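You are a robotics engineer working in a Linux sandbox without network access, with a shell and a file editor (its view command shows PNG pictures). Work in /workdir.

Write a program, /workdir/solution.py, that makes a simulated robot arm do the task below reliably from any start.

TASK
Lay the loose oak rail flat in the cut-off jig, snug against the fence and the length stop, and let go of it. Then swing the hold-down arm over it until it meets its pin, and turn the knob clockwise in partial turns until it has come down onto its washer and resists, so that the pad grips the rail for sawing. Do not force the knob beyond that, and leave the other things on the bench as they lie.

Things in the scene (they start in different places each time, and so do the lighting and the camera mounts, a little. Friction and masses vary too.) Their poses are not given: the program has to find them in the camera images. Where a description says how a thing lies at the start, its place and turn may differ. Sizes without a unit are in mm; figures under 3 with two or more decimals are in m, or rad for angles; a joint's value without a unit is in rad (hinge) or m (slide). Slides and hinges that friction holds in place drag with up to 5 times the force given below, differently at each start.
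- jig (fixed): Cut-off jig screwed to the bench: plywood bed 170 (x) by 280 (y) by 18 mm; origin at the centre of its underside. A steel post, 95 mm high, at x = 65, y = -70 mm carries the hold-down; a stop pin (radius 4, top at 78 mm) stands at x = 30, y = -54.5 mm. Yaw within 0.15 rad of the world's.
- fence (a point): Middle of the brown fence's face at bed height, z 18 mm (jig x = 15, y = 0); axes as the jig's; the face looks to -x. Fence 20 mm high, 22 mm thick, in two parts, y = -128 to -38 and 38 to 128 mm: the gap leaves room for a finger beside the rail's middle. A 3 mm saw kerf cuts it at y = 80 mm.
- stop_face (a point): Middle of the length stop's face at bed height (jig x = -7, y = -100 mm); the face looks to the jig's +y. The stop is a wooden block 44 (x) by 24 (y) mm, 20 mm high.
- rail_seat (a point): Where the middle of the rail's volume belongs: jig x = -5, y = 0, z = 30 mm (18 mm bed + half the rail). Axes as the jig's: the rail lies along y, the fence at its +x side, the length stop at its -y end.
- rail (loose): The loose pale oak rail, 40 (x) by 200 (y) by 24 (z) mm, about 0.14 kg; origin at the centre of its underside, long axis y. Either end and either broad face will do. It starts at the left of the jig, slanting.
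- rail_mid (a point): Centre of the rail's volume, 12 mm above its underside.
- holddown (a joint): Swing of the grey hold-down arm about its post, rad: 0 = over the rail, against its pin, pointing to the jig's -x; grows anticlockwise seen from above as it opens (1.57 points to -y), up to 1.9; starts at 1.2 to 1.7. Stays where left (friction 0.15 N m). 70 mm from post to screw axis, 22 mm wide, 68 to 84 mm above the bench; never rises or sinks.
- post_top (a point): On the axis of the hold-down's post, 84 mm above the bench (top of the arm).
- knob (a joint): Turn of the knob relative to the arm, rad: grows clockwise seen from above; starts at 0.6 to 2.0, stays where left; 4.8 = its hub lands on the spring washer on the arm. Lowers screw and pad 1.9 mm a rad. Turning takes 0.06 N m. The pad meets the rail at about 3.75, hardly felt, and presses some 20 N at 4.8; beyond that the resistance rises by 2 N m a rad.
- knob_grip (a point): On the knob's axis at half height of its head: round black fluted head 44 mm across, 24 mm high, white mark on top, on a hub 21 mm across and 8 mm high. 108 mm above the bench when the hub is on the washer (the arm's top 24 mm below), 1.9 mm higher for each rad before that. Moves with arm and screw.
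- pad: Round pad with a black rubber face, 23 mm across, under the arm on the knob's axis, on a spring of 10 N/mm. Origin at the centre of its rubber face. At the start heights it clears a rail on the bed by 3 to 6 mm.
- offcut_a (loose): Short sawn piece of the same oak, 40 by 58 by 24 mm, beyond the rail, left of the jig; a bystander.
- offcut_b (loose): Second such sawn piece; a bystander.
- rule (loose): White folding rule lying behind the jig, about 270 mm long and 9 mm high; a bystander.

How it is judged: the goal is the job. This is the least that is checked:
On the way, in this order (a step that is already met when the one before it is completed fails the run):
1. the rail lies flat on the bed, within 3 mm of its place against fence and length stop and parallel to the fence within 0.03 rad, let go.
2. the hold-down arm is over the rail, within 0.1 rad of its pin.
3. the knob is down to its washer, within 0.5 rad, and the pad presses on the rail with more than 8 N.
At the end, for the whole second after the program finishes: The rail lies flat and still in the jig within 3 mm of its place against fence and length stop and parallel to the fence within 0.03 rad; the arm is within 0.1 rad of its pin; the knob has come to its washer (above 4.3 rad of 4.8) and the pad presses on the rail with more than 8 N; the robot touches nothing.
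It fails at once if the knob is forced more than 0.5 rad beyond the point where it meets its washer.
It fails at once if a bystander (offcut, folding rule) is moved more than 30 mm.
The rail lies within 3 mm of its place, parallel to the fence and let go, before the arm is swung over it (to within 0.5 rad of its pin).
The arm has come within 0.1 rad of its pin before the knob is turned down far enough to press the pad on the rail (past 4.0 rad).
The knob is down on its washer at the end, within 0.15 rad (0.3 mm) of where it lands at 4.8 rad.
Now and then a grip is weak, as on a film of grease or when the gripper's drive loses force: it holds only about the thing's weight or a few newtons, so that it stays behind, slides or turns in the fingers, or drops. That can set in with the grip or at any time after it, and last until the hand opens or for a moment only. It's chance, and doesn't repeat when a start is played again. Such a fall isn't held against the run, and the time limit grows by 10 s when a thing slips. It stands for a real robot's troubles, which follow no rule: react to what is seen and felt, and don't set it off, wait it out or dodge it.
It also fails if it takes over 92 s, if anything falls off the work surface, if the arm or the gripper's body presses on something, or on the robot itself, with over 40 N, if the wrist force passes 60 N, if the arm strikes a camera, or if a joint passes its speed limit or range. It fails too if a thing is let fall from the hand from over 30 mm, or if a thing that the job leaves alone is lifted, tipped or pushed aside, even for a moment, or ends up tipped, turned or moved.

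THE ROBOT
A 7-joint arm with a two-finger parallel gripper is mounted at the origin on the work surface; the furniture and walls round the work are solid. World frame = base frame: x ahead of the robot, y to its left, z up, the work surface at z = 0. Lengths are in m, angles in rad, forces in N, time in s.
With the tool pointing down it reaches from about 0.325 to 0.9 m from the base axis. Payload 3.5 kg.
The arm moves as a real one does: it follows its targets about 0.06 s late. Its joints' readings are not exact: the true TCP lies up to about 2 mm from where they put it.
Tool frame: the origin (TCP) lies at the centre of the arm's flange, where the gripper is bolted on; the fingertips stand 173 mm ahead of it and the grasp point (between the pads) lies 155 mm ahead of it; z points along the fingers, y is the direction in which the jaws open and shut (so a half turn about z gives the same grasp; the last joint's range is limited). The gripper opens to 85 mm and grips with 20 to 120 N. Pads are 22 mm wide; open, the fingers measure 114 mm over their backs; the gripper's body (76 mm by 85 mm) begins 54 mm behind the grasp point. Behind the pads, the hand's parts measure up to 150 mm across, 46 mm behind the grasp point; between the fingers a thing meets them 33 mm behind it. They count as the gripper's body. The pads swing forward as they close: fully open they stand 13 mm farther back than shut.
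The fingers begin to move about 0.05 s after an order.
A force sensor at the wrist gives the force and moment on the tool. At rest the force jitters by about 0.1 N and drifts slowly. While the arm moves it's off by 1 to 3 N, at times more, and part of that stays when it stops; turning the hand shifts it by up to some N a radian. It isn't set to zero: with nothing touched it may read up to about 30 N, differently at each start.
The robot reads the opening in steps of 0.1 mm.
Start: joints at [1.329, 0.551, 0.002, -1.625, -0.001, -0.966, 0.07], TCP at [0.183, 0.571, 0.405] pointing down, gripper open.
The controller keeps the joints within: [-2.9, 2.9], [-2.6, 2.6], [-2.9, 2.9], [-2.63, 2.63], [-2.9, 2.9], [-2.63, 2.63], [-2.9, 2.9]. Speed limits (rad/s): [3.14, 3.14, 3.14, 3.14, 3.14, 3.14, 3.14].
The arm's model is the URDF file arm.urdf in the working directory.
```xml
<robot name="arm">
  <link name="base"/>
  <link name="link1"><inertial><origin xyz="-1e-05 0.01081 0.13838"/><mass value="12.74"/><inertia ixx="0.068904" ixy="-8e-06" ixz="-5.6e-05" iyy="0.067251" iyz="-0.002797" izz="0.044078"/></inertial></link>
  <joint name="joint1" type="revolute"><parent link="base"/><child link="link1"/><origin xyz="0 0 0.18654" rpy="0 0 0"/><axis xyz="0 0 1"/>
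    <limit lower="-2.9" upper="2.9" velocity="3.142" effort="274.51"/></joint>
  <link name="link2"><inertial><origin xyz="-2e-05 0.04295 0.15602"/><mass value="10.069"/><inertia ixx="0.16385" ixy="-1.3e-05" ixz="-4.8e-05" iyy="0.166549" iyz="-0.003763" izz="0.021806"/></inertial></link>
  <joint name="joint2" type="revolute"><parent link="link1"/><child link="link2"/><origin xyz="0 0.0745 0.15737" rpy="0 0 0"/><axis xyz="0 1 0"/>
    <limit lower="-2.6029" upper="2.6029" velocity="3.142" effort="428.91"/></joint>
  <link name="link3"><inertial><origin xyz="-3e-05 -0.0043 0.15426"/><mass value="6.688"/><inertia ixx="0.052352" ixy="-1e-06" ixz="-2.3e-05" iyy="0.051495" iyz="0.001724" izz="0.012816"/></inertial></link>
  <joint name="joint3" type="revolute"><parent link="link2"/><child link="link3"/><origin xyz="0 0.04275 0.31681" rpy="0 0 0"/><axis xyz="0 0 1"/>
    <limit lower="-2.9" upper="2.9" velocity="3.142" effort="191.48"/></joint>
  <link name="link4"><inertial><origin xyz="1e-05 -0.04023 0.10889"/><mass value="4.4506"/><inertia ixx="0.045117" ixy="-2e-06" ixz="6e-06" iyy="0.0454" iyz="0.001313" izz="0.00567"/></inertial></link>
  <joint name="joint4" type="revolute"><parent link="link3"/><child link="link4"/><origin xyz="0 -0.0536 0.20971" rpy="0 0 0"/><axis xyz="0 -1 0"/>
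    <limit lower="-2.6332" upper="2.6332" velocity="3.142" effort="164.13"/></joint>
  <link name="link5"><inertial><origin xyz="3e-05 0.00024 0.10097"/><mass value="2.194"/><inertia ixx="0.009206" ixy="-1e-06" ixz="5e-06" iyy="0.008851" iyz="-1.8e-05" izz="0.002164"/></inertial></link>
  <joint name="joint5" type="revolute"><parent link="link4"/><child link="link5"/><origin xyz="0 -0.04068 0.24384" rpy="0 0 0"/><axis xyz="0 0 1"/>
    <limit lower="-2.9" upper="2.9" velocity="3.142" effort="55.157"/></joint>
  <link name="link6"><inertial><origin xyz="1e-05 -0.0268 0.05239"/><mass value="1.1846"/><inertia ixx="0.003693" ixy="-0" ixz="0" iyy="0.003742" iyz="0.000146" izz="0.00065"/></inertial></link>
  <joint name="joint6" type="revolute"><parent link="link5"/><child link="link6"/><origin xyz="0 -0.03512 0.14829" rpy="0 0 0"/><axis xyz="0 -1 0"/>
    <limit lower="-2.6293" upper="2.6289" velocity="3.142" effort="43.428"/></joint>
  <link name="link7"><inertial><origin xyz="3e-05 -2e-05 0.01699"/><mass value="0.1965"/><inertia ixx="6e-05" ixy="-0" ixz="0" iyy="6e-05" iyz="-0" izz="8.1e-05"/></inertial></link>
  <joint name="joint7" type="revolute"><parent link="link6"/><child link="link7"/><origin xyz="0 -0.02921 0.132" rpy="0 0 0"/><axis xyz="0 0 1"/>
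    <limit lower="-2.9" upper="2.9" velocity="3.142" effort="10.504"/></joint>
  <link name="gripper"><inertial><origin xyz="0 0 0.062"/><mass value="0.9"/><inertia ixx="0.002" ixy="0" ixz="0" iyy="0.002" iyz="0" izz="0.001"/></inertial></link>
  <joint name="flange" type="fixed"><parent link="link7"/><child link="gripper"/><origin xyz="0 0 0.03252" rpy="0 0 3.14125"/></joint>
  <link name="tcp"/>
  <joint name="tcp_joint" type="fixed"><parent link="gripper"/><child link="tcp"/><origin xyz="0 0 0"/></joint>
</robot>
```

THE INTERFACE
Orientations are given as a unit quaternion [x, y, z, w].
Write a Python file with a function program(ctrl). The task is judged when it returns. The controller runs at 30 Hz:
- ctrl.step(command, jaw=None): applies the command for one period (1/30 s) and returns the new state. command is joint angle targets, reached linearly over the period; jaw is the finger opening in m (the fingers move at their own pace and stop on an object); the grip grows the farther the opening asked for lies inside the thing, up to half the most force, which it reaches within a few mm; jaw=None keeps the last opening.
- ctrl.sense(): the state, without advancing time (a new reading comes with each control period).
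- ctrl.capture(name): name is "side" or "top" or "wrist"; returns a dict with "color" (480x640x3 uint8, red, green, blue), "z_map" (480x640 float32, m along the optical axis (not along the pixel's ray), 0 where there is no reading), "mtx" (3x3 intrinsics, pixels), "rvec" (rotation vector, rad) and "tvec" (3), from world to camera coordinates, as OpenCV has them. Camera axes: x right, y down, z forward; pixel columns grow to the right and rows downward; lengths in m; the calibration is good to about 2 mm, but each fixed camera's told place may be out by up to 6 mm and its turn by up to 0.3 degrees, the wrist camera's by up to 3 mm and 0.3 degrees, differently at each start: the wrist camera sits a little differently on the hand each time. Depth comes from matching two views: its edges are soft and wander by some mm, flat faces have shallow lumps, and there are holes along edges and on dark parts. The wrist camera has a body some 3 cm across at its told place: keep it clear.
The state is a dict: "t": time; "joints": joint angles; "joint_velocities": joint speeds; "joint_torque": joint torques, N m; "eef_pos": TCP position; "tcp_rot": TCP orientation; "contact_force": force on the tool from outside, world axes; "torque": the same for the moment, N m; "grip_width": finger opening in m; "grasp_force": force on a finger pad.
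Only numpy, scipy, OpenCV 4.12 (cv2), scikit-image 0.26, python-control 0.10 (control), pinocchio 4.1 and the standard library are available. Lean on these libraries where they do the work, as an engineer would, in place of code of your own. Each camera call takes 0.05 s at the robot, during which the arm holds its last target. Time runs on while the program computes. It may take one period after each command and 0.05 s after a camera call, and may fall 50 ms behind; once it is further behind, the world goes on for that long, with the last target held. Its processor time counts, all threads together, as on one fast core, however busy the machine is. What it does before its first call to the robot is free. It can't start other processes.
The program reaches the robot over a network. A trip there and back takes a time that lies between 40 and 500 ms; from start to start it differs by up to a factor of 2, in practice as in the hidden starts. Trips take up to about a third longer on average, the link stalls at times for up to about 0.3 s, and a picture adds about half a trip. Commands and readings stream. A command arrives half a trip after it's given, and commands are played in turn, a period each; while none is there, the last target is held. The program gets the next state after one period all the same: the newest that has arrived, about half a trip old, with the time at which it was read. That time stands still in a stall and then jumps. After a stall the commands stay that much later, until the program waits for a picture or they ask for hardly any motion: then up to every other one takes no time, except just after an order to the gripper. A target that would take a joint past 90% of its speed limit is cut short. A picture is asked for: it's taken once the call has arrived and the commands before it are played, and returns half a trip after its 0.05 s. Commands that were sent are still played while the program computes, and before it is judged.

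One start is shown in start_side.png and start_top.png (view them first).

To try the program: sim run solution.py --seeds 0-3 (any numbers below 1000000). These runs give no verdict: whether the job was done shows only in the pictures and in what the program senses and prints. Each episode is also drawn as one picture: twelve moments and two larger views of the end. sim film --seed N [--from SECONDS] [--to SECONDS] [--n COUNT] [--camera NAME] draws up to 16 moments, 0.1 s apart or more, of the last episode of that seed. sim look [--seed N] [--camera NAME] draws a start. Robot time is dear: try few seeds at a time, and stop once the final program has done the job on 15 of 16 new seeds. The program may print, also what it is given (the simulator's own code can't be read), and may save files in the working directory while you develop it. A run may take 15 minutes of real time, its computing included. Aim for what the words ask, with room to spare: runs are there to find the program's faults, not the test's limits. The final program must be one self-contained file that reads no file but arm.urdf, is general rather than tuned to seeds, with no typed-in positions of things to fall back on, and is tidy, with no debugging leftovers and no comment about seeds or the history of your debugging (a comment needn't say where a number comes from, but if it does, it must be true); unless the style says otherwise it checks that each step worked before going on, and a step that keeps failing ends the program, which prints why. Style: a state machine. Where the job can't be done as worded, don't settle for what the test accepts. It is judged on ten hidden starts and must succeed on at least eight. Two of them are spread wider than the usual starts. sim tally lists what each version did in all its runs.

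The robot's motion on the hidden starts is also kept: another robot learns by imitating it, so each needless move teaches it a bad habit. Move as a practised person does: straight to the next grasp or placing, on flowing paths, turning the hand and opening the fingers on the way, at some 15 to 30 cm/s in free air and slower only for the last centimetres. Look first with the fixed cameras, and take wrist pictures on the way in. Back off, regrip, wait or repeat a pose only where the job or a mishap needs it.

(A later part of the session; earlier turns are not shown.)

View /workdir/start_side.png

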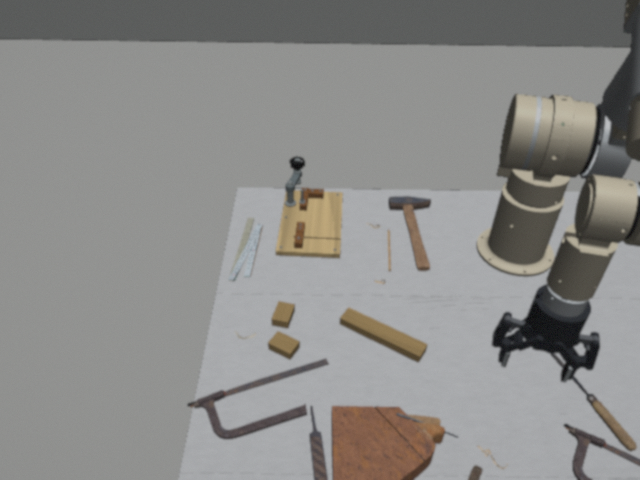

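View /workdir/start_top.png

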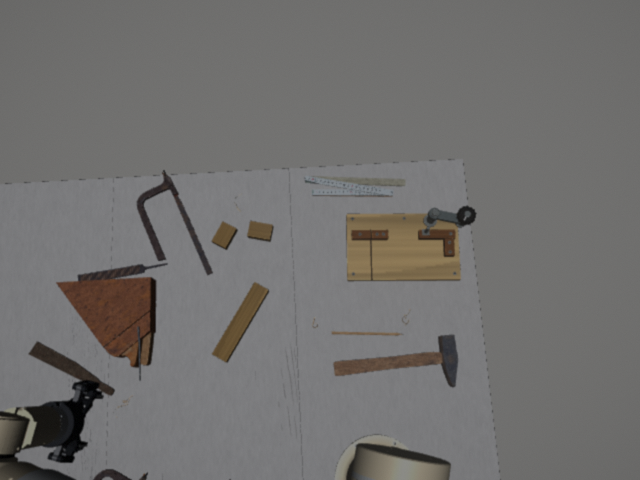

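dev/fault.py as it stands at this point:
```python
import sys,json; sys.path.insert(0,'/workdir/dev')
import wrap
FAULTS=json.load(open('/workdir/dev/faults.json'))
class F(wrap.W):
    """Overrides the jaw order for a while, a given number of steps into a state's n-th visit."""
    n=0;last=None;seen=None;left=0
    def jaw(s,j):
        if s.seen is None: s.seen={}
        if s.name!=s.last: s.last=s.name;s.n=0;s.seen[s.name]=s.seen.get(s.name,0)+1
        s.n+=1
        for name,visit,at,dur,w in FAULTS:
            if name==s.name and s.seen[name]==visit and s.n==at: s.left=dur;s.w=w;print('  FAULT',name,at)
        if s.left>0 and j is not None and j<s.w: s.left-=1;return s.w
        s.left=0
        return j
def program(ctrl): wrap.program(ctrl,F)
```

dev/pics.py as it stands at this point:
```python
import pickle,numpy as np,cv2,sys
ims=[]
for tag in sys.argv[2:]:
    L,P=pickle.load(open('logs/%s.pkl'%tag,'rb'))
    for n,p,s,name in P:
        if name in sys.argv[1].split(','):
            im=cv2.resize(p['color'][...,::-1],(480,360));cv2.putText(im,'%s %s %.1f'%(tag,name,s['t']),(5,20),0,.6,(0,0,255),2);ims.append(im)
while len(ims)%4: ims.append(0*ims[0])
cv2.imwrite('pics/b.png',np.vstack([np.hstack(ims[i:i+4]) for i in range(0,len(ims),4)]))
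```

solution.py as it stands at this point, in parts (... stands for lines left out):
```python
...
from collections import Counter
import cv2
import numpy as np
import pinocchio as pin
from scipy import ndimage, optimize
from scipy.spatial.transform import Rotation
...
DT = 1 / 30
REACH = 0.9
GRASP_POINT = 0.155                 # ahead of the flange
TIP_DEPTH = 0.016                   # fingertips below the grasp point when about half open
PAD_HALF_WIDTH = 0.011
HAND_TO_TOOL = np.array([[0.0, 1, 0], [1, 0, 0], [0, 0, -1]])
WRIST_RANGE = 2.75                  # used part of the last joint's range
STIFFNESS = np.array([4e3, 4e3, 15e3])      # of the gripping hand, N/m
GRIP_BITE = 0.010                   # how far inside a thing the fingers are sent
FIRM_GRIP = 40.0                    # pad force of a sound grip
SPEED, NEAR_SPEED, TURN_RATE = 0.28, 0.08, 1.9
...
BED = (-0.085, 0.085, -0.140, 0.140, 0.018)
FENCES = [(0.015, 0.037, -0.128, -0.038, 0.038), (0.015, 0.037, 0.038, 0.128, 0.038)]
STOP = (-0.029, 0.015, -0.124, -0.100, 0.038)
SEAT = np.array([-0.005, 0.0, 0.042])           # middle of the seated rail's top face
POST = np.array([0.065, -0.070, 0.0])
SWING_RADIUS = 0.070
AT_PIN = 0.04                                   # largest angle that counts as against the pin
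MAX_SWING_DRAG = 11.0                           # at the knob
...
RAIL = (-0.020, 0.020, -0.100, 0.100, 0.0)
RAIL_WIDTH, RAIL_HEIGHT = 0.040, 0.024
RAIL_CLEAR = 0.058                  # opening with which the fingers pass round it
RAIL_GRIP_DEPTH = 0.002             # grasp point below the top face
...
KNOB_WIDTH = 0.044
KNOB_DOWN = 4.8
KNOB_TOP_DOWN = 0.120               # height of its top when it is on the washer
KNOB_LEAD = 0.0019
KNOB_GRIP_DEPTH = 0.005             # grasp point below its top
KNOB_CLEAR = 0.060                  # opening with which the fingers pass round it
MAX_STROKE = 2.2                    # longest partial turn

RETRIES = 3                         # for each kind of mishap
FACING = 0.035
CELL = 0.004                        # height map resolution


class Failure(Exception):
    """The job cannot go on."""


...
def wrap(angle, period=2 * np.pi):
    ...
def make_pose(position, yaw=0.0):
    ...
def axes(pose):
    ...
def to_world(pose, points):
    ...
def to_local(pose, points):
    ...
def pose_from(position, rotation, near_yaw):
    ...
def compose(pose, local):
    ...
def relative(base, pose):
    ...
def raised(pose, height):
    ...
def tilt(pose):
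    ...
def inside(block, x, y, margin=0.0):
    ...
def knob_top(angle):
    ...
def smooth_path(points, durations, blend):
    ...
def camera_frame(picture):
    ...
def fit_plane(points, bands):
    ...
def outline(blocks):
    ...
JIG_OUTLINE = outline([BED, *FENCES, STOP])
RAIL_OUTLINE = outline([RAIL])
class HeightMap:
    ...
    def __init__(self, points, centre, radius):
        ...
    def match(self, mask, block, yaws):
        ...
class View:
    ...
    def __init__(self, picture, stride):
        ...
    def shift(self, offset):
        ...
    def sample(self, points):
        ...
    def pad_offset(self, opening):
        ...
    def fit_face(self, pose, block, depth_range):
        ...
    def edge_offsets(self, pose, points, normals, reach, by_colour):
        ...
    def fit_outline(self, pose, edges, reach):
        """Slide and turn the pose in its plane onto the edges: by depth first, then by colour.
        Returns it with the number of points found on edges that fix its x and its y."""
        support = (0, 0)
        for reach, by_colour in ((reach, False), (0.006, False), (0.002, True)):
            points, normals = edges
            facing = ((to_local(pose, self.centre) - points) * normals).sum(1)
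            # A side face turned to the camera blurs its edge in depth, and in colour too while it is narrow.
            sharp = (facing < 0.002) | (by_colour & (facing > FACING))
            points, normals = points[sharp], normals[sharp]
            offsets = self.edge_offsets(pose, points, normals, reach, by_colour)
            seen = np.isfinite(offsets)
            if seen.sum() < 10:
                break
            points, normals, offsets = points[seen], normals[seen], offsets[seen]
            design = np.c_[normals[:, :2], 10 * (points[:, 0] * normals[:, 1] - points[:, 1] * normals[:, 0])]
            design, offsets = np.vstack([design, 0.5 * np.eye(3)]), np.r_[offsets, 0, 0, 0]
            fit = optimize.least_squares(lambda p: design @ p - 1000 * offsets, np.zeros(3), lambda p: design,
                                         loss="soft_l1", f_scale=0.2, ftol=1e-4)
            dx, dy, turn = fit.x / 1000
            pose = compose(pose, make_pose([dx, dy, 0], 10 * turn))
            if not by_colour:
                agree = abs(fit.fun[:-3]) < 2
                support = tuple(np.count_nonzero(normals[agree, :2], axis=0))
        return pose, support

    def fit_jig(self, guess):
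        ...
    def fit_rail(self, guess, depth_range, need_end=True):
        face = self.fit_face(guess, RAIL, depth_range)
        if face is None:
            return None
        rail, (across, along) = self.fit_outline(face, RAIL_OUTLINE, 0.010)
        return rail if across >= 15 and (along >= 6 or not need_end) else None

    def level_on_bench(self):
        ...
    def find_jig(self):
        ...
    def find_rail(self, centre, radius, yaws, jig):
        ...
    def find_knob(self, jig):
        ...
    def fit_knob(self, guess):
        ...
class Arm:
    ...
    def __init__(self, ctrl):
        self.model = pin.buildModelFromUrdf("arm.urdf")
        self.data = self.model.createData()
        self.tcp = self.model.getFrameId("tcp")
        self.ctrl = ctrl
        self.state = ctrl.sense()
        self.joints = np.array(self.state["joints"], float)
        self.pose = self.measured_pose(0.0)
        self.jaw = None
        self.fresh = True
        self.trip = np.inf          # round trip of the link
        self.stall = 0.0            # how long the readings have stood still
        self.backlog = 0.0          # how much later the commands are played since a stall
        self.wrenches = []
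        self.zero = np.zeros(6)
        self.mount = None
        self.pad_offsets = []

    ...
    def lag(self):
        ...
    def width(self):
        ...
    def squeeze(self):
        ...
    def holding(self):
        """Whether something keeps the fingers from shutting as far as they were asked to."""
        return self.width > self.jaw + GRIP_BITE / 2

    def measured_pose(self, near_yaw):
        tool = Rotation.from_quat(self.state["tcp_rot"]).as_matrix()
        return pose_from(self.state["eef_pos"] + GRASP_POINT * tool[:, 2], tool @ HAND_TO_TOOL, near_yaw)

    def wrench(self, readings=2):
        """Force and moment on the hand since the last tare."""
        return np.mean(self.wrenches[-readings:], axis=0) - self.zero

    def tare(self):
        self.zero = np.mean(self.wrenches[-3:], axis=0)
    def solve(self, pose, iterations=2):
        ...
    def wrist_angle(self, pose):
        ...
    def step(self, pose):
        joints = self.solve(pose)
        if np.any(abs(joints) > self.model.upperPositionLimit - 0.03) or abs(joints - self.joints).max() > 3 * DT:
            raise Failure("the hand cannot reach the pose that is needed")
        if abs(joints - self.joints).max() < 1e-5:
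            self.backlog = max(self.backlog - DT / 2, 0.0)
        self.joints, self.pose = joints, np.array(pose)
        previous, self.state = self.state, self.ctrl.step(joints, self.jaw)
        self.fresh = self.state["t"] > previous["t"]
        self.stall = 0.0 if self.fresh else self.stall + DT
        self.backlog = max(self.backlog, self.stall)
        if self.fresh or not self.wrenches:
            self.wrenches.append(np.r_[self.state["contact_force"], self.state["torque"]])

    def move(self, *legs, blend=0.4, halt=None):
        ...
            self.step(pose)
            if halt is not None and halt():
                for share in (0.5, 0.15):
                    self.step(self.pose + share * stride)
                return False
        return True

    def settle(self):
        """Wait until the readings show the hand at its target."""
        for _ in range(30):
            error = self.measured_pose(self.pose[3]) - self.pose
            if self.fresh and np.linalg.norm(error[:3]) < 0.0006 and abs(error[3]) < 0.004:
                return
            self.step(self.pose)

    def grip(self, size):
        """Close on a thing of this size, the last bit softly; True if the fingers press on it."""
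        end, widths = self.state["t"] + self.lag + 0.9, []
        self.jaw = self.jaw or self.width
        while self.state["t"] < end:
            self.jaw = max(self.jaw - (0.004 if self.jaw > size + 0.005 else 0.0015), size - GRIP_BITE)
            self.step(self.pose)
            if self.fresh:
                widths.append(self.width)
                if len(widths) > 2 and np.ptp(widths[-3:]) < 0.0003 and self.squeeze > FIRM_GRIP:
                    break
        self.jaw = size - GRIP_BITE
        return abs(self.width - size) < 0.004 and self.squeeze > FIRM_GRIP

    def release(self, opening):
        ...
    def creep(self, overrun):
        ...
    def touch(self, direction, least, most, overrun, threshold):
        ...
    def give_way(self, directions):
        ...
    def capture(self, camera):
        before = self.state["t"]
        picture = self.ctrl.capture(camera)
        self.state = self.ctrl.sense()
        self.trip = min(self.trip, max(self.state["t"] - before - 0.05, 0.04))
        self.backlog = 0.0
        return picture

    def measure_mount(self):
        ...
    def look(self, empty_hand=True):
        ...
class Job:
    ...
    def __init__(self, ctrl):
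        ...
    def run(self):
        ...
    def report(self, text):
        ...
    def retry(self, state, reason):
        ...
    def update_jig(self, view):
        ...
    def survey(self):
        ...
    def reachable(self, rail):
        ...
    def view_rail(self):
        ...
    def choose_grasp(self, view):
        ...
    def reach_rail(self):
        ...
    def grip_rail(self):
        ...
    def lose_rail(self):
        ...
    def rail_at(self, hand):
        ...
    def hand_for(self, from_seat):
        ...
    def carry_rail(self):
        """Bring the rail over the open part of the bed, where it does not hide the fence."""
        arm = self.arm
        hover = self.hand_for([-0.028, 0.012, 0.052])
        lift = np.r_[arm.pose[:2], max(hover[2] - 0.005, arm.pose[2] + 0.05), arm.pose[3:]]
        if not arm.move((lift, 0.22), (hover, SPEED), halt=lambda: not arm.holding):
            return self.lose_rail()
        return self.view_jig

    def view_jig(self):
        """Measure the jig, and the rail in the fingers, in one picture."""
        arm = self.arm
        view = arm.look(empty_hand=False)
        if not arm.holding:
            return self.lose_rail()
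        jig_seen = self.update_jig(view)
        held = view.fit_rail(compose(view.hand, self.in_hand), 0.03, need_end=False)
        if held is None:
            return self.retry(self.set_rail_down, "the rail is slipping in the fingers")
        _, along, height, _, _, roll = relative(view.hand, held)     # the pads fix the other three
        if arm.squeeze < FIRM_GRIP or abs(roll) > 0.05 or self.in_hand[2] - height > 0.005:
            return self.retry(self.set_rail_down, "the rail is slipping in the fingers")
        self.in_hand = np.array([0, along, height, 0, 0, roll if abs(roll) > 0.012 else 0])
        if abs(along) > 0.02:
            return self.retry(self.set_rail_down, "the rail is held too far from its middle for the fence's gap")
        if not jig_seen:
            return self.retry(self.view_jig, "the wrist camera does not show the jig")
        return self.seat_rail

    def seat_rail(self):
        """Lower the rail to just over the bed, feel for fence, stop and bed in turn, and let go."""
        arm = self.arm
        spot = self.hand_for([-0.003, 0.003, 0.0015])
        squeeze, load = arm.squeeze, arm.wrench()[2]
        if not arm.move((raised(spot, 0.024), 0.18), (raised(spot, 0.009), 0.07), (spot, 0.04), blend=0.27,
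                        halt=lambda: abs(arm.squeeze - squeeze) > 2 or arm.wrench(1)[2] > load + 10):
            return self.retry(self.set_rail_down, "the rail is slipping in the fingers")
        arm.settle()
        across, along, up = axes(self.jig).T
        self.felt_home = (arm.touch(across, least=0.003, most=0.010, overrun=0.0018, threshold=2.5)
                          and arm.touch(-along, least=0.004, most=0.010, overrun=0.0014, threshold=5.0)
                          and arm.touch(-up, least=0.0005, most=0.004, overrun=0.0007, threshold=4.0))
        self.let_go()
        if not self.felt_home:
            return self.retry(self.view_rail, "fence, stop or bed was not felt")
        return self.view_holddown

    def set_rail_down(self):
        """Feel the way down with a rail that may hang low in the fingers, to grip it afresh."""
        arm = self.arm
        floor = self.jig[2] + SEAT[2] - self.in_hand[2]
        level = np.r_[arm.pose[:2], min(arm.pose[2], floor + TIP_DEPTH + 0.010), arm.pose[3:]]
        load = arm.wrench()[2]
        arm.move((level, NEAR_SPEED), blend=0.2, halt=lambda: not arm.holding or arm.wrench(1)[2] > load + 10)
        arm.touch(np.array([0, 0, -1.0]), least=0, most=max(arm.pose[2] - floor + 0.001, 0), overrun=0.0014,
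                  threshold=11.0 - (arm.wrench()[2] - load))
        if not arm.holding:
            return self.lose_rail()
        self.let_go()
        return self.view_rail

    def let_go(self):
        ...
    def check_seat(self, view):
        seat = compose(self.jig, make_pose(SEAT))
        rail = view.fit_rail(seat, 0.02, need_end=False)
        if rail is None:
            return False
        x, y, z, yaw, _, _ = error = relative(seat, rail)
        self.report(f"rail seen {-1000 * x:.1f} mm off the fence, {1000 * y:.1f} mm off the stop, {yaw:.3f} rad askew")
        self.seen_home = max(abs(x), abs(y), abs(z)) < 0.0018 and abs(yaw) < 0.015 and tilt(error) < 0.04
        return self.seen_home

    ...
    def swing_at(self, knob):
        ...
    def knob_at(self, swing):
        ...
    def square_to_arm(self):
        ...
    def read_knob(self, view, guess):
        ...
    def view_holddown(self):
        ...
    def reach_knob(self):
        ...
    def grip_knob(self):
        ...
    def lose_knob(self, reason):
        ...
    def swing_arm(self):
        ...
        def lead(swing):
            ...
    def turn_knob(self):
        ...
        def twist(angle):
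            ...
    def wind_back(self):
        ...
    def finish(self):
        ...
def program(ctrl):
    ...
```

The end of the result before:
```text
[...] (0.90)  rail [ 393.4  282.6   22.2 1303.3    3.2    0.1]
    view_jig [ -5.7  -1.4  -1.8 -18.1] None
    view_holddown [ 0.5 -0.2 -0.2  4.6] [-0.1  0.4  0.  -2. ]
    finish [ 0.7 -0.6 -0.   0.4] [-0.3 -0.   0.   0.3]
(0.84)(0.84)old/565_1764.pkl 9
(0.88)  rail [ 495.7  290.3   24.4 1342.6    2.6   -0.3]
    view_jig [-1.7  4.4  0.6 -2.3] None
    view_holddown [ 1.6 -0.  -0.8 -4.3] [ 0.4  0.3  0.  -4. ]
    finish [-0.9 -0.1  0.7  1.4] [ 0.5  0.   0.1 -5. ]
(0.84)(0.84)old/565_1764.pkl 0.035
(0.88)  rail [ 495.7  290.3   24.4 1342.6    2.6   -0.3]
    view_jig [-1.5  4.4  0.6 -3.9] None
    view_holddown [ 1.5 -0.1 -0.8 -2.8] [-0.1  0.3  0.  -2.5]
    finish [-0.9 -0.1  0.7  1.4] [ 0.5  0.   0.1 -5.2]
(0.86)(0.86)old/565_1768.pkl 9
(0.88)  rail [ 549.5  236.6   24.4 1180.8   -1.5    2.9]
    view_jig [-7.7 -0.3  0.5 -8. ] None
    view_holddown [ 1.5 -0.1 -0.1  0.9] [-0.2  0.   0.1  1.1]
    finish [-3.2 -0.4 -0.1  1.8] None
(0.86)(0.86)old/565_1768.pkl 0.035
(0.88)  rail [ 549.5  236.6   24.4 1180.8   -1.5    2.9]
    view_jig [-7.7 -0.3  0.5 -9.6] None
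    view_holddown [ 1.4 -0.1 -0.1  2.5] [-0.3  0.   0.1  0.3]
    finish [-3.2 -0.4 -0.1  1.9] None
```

```bash
cd /workdir; python - <<'E'
s=open('solution.py').read()
s=s.replace('''            # A side face turned to the camera blurs its edge in depth, and in colour too while it is narrow.
            sharp = (facing < 0.002) | (by_colour & (facing > FACING))
''','''            sharp = facing < 0.002      # a side face turned to the camera blurs its edge
''').replace("FACING = 0.035\n","").replace("< 0.0018 and abs(yaw) < 0.015","< 0.002 and abs(yaw) < 0.02")
open('solution.py','w').write(s)
E
cat > dev/off5.py <<'E'
import sys;sys.path.insert(0,'.')
from solution import *;import pickle,glob,time,solution
np.set_printoptions(precision=1,suppress=True,linewidth=160)
class C:
    def sense(s):return s.s
    def capture(s,n):return s.p
for f in sorted(glob.glob('logs/*')):
    L,P=pickle.load(open(f,'rb'))
    c=C();c.p,c.s=P[0][1:3];j=Job(c);a=j.arm;a.measure_mount();c.p,c.s=P[1][1:3];j.survey();print(f)
    for n,p,s,name in P[2:]:
        c.p=p;c.s=s
        if name=='view_rail':
            v=a.look();g=v.find_rail(v.hand,.26,np.arange(0,np.pi,.05),j.jig);fa=v.fit_face(g,RAIL,.025);r,sup=v.fit_outline(fa,RAIL_OUTLINE,.01);print(g*1e3,fa*1e3,r*1e3,sup,to_local(r,v.centre)*1e3)
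E
python dev/off5.py
```

```text
logs/554_1891.pkl
[524.1 220.7  24.3 700.    0.    0. ] [524.1 220.7  24.3 700.    1.2   1.5] [522.6 224.2  24.3 713.4   1.2   1.5] (np.int64(130), np.int64(44)) [  7.1  64.3 248.6]
[531.6  55.4  38.4 200.    0.    0. ] [ 531.6   55.4   38.4  200.    31.4 -119.6] [ 531.    55.3   38.4  222.1   34.1 -118.9] (np.int64(109), np.int64(0)) [-22.4  -5.4 280.2]
[ 545.2 -114.4   42.4 3100.     0.     0. ] [ 545.2 -114.4   42.4 3100.    -2.1   -1.2] [ 546.1 -114.9   42.4 3076.6   -2.1   -1.2] (np.int64(127), np.int64(22)) [  3.2 -70.6 234.7]
logs/593_1892.pkl
[ 317.5  389.3   26.4 1400.     0.     0. ] [ 317.5  389.3   26.4 1400.     1.9   -1.1] [ 318.4  389.9   26.4 1391.3    1.8   -1.1] (np.int64(130), np.int64(44)) [  4.   61.7 246.3]
[400.8 234.7  26.4 900.    0.    0. ] [400.8 234.7  26.4 900.    6.7  -1.1] [400.7 234.6  26.4 873.7   6.7  -1.2] (np.int64(114), np.int64(0)) [  8.4  30.7 290.8]
[397.  238.7  26.6 900.    0.    0. ] [397.  238.7  26.5 900.    1.3  -2.3] [392.7 241.1  26.5 873.8   1.2  -2.4] (np.int64(129), np.int64(41)) [  0.9  57.6 330.2]
[ 588.8  -17.4   44.2 3050.     0.     0. ] [ 588.8  -17.4   44.2 3050.    -2.5    3.4] [ 587.7  -23.4   44.2 3045.2   -2.5    3.4] (np.int64(92), np.int64(22)) [  4.4 -69.4 274.2]
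```

```bash
cd /workdir; python - <<'E'
s=open('solution.py').read()
a='''        rail, (across, along) = self.fit_outline(face, RAIL_OUTLINE, 0.010)
        return rail if across >= 15 and (along >= 6 or not need_end) else None
'''
assert a in s
s=s.replace(a,'''        for shift in (0, 0.016, -0.016):    # with one end out of view the guess is loose lengthwise
            rail, (across, along) = self.fit_outline(compose(face, make_pose([0, shift, 0])), RAIL_OUTLINE, 0.010)
            if across >= 15 and (along >= 6 or not need_end):
                return rail
        return None
''')
open('solution.py','w').write(s)
E
sed -i 's/(9,.035)/(9,)/' dev/off4.py; python dev/off4.py | grep " rail"
echo '[["carry_rail",1,36,4,0.042],["seat_rail",1,14,3,0.0402],["view_jig",9,1,1,0.04],["seat_rail",2,45,100,0.0402]]' > dev/faults.json; mv logs/* old; sim run dev/fault.py --seeds 14-16 | tee out.txt;  python dev/pics.py view_rail $(grep LOG out.txt | awk '{print $2}')
```

View /workdir/pics/b.png

```text
(0.87)  rail [522.6 224.2  24.3 713.4   1.2   1.5]
(0.70)  rail [ 527.5   70.3   36.6  222.3   34.1 -118.9]
(0.91)  rail [ 546.1 -114.9   42.4 3076.3   -1.5   -1.2]
(0.88)  rail [ 318.4  389.9   26.4 1391.3    1.8   -1.1]
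(0.79)  rail [392.2 241.7  26.4 873.8   6.7  -1.2]
(0.86)  rail [392.7 241.1  26.5 873.8   1.2  -2.4]
(0.87)  rail [ 587.7  -23.4   44.2 3045.3   -2.5    3.3]
(0.91)  rail [416.1 334.5  23.3 792.9  -1.6  -3. ]
(0.90)  rail [ 393.4  282.6   22.2 1303.3    3.2    0.1]
(0.88)  rail [ 495.7  290.3   24.4 1342.6    2.6   -0.3]
(0.88)  rail [ 549.5  236.6   24.4 1180.8   -1.5    2.9]
seed 14: ran (27.33 s, 0.4 s of it while the program computed)
  peaks (forces smoothed over 0.04 s; joint_speed as a share of its limit): {'wrist_N': 53.14, 'joint_speed': 0.6}
  printed:
      FAULT carry_rail 36
      5.5 s  the rail slipped out of the fingers
      FAULT seat_rail 14
      9.4 s  the rail is slipping in the fingers
      9.5 s  the rail slipped out of the fingers
      FAULT seat_rail 45
     17.0 s  rail seen -0.8 mm off the fence, 0.2 mm off the stop, -0.006 rad askew
     20.2 s  arm at its pin (0.008 rad), knob at 1.52 rad
     23.2 s  arm at its pin (0.007 rad), knob at 3.16 rad
     25.0 s  the knob resists at 4.83 rad
     26.0 s  done: arm at 0.005 rad, knob at 4.80 rad
    LOG 538_2037
seed 15: ran (29.22 s, 0.33 s of it while the program computed)
  peaks (forces smoothed over 0.04 s; joint_speed as a share of its limit): {'wrist_N': 28.72, 'joint_speed': 0.6}
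  printed:
      FAULT carry_rail 36
      5.5 s  the rail slipped out of the fingers
      FAULT seat_rail 14
     10.2 s  the rail is slipping in the fingers
      FAULT seat_rail 45
     17.8 s  rail seen -0.3 mm off the fence, 0.4 mm off the stop, 0.002 rad askew
     21.0 s  arm at its pin (-0.011 rad), knob at 0.92 rad
     24.7 s  arm at its pin (-0.012 rad), knob at 2.86 rad
     26.8 s  the knob resists at 4.81 rad
     27.8 s  done: arm at 0.011 rad, knob at 4.81 rad
    LOG 571_2039
seed 16: ran (28.39 s, 0.31 s of it while the program computed)
  peaks (forces smoothed over 0.04 s; joint_speed as a share of its limit): {'wrist_N': 41.13, 'joint_speed': 0.61}
  printed:
      FAULT carry_rail 36
      5.5 s  the rail slipped out of the fingers
      FAULT seat_rail 14
      9.4 s  the rail is slipping in the fingers
      FAULT seat_rail 45
     17.2 s  rail seen -0.0 mm off the fence, 0.3 mm off the stop, -0.000 rad askew
     20.6 s  arm at its pin (-0.005 rad), knob at 0.82 rad
     24.1 s  arm at its pin (-0.008 rad), knob at 2.81 rad
     26.0 s  the knob resists at 4.82 rad
     27.0 s  done: arm at -0.003 rad, knob at 4.80 rad
    LOG 506_2036
seed 14 drawn, picture: /workdir/pics/film_26_14.png
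seed 15 drawn, picture: /workdir/pics/film_26_15.png
seed 16 drawn, picture: /workdir/pics/film_26_16.png
3 run
```

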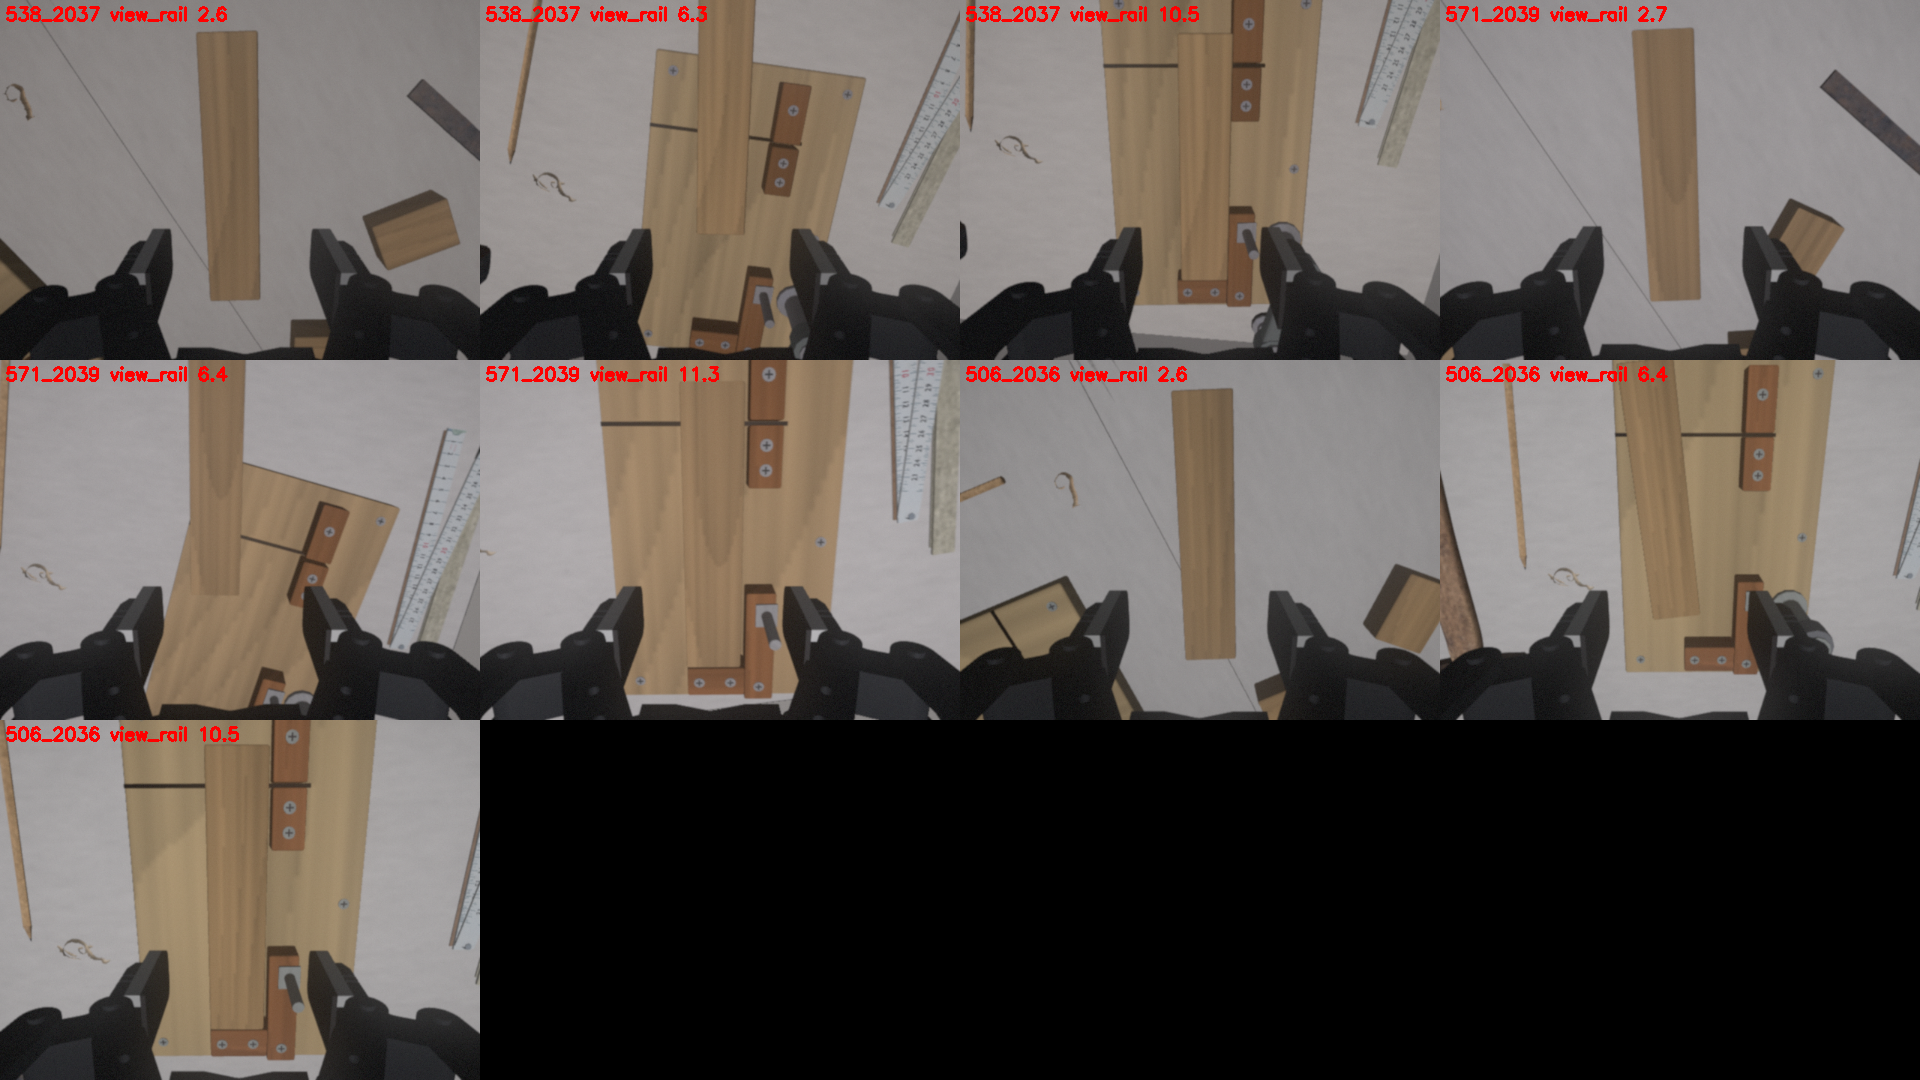

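```bash
cd /workdir; python - <<'E'
import pickle,numpy as np
import matplotlib.pyplot as plt
fig,ax=plt.subplots(3,4,figsize=(20,11))
ev=[('538_2037',8.5,10),('571_2039',9.2,11),('506_2036',8.4,10),('538_2037',13,15.8)]
for n,(tag,a,b) in enumerate(ev):
    L,P=pickle.load(open('logs/%s.pkl'%tag,'rb'));L=[l for l in L if a<l[2]['t']<b];g=lambda k:np.array([l[2][k] for l in L]);t=g('t')
    ax[0,n].plot(t,g('contact_force')-g('contact_force')[0],'.-');ax[1,n].plot(t,g('grip_width')*1e3,'.-');ax[1,n].plot(t,g('grasp_force'),'.-');ax[2,n].plot(t,g('eef_pos')[:,2]-.155,'.-');ax[2,n].plot(t,[l[3][2] for l in L],'.-');ax[2,n].set_ylim(.035,.1)
for a in ax.flat:a.grid()
plt.tight_layout();plt.savefig('pics/b.png',dpi=90)
E
```

View /workdir/pics/b.png

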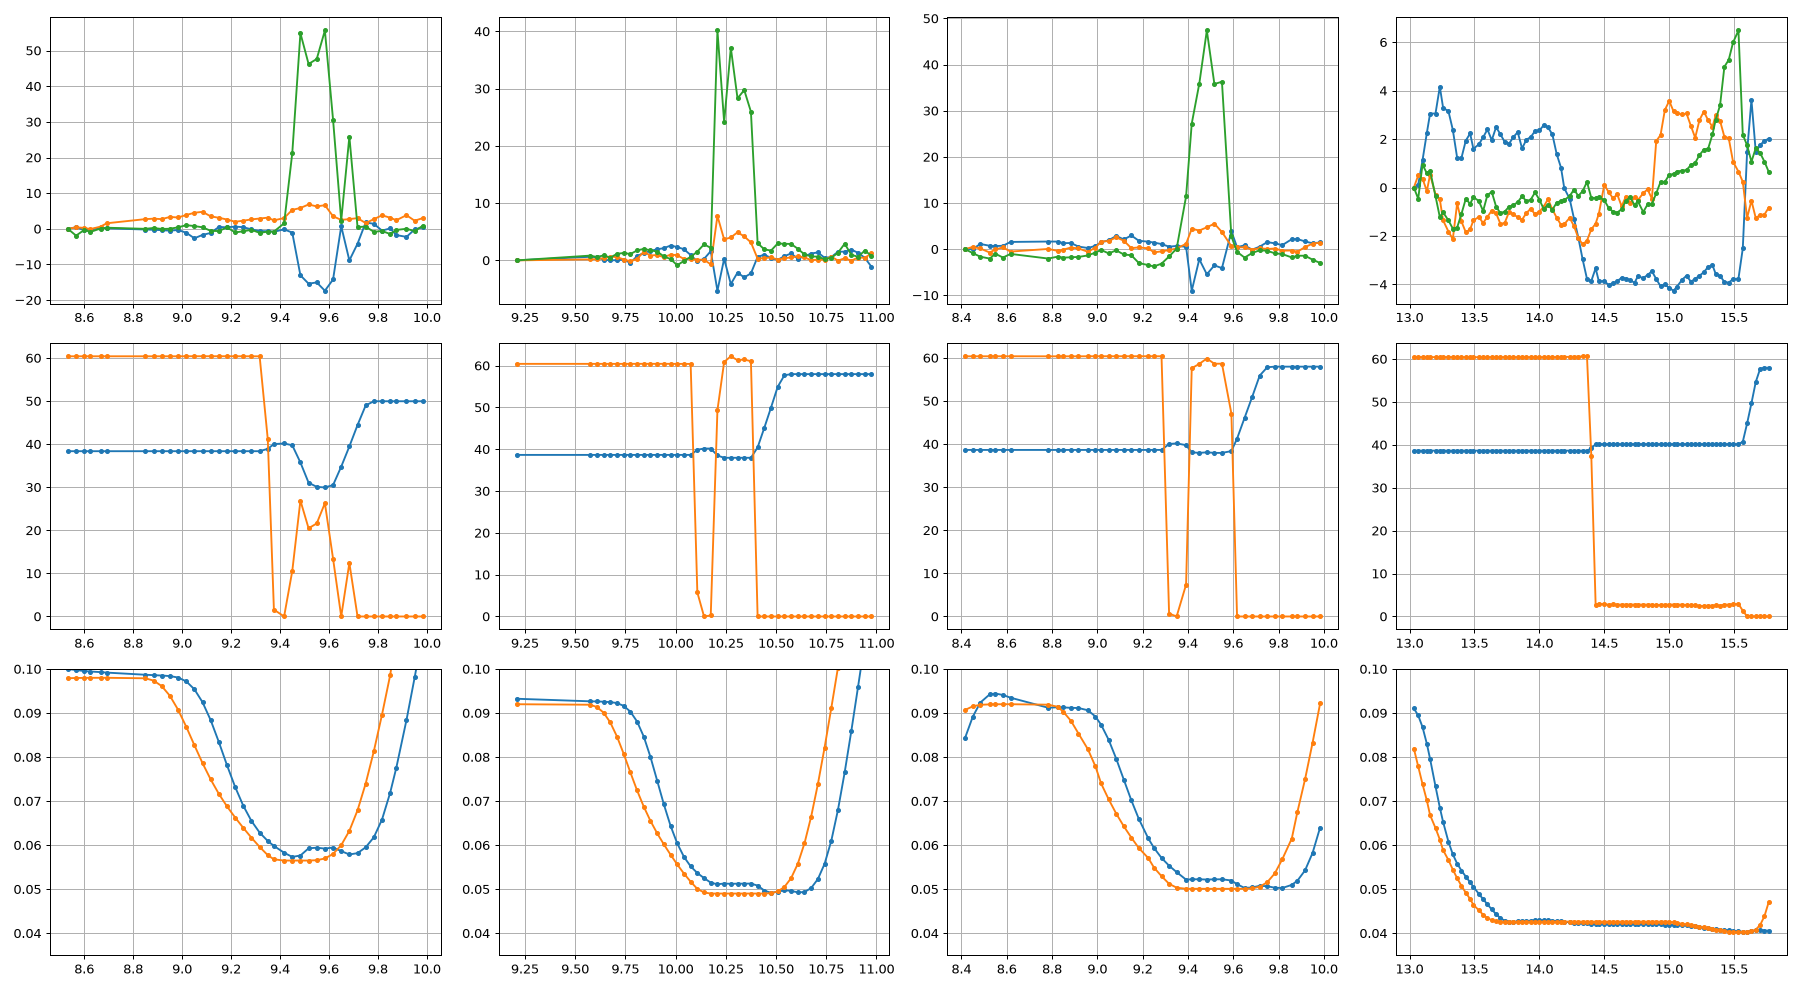

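```bash
cd /workdir; cat > dev/ed8.py <<'E'
s=open('solution.py').read()
def sub(a,b,new):
    global s
    i=s.index(a);j=s.index(b,i);s=s[:i]+new+s[j:]
def rep(a,b):
    global s
    assert a in s,a
    s=s.replace(a,b)
sub('    def move(','    def settle(','''    def path(self, legs, blend):
        """Poses, one a period, that flow through the (pose, speed) legs."""
        poses = [self.pose] + [pose for pose, _ in legs]
        durations = [max(np.linalg.norm((b - a)[:3]) / speed, abs(b - a)[3:].max() / TURN_RATE, 1e-3)
                     for a, b, (_, speed) in zip(poses, poses[1:], legs)]
        return smooth_path(poses, durations, blend)

    def move(self, *legs, blend=0.4):
        for pose in self.path(legs, blend):
            self.step(pose)

    def carry(self, *legs, blend=0.4):
        """Move with a held thing; brake and return False if it leaves the fingers."""
        for pose in self.path(legs, blend):
            stride = pose - self.pose
            self.step(pose)
            if not self.holding:
                for share in (0.6, 0.25):
                    self.step(self.pose + share * stride)
                return False
        return True

    def lower(self, *legs, blend=0.27):
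        """Move a held thing down.  If it shifts in the fingers, which changes their force, or
        touches early, take back the lag and return False: it may now hang lower than thought."""
        squeeze = self.squeeze
        for pose in self.path(legs, blend):
            self.step(pose)
            if abs(self.squeeze - squeeze) > 2 or self.wrench(1)[2] > 10:
                back = raised(self.measured_pose(self.pose[3]), 0.003) - self.pose
                steps = int(np.linalg.norm(back[:3]) / 0.012) + 1
                for _ in range(steps):
                    self.step(self.pose + back / steps)
                return False
        return True

''')
rep("arm.move((lift, 0.22), (hover, SPEED), halt=lambda: not arm.holding)","arm.carry((lift, 0.22), (hover, SPEED))")
rep("[-0.028, 0.012, 0.052]","[-0.028, 0.012, 0.062]")
rep("max(hover[2] - 0.005, arm.pose[2] + 0.05)","max(hover[2] - 0.015, arm.pose[2] + 0.05)")
sub("        squeeze, load = arm.squeeze","            return self.retry(self.set_rail_down","        if not arm.lower((raised(spot, 0.024), 0.18), (raised(spot, 0.009), 0.06), (spot, 0.04)):\n")
rep('''        view = arm.look(empty_hand=False)
        if not arm.holding:''','''        view = arm.look(empty_hand=False)
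        arm.tare()
        if not arm.holding:''')
sub("        floor = self.jig[2]","        if not arm.holding:\n            return self.lose_rail()\n        self.let_go()",'''        floor = self.jig[2] + SEAT[2] - self.in_hand[2]
        lowest_safe = floor + TIP_DEPTH + 0.008
        if arm.holding and arm.pose[2] > lowest_safe:
            arm.lower((np.r_[arm.pose[:2], lowest_safe, arm.pose[3:]], NEAR_SPEED))
        arm.settle()
        arm.touch(np.array([0, 0, -1.0]), least=0, most=max(arm.pose[2] - floor + 0.001, 0), overrun=0.0012,
                  threshold=11.0 - arm.wrench()[2])
''')
rep('''        self.backlog = 0.0
        return picture''','''        self.backlog = 0.0
        self.note_wrench()
        return picture''')
rep('''        if self.fresh or not self.wrenches:
            self.wrenches.append(np.r_[self.state["contact_force"], self.state["torque"]])
''','''        if self.fresh:
            self.note_wrench()
''')
rep('''    def wrench(''','''    def note_wrench(self):
        self.wrenches.append(np.r_[self.state["contact_force"], self.state["torque"]])

    def wrench(''')
open('solution.py','w').write(s)
E
python dev/ed8.py
echo '[["seat_rail",1,15,3,0.0402],["seat_rail",2,18,3,0.0402],["seat_rail",3,8,8,0.0402]]' > dev/faults.json; rm old/*; mv logs/* old; sim run dev/fault.py --seeds 14-16 | tee out.txt
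```

```text
seed 14: ran (24.78 s, 0.16 s of it while the program computed)
  peaks (forces smoothed over 0.04 s; joint_speed as a share of its limit): {'wrist_N': 19.41, 'joint_speed': 0.43}
  printed:
      5.8 s  the rail is slipping in the fingers
      FAULT seat_rail 15
     13.6 s  the rail is slipping in the fingers
      FAULT seat_rail 18
     18.6 s  the rail is slipping in the fingers
      FAULT seat_rail 8
     23.4 s  the rail is slipping in the fingers
    stopped the rail is slipping in the fingers, 4 times
    LOG 537_2143
seed 15: stopped at 7.06 s: the force at the wrist passed 60 N (7.06 s, 0.17 s of it while the program computed)
  peaks (forces smoothed over 0.04 s; joint_speed as a share of its limit): {'wrist_N': 61.75, 'joint_speed': 0.43}
  printed:
      FAULT seat_rail 15
      6.9 s  the rail is slipping in the fingers
    LOG 570_2145
seed 16: ran (35.33 s, 0.33 s of it while the program computed)
  peaks (forces smoothed over 0.04 s; joint_speed as a share of its limit): {'wrist_N': 22.27, 'joint_speed': 0.61}
  printed:
      FAULT seat_rail 15
      6.3 s  the rail is slipping in the fingers
      FAULT seat_rail 18
     11.2 s  the rail is slipping in the fingers
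      FAULT seat_rail 8
     15.9 s  the rail is slipping in the fingers
     16.6 s  the rail slipped out of the fingers
     24.0 s  rail seen -0.1 mm off the fence, 0.4 mm off the stop, -0.002 rad askew
     27.3 s  arm at its pin (-0.005 rad), knob at 0.82 rad
     31.0 s  arm at its pin (-0.008 rad), knob at 2.81 rad
     33.0 s  the knob resists at 4.82 rad
     34.0 s  done: arm at -0.003 rad, knob at 4.79 rad
    LOG 506_2146
seed 14 drawn, picture: /workdir/pics/film_29_14.png
seed 15 drawn, picture: /workdir/pics/film_29_15.png
seed 16 drawn, picture: /workdir/pics/film_29_16.png
3 run
```

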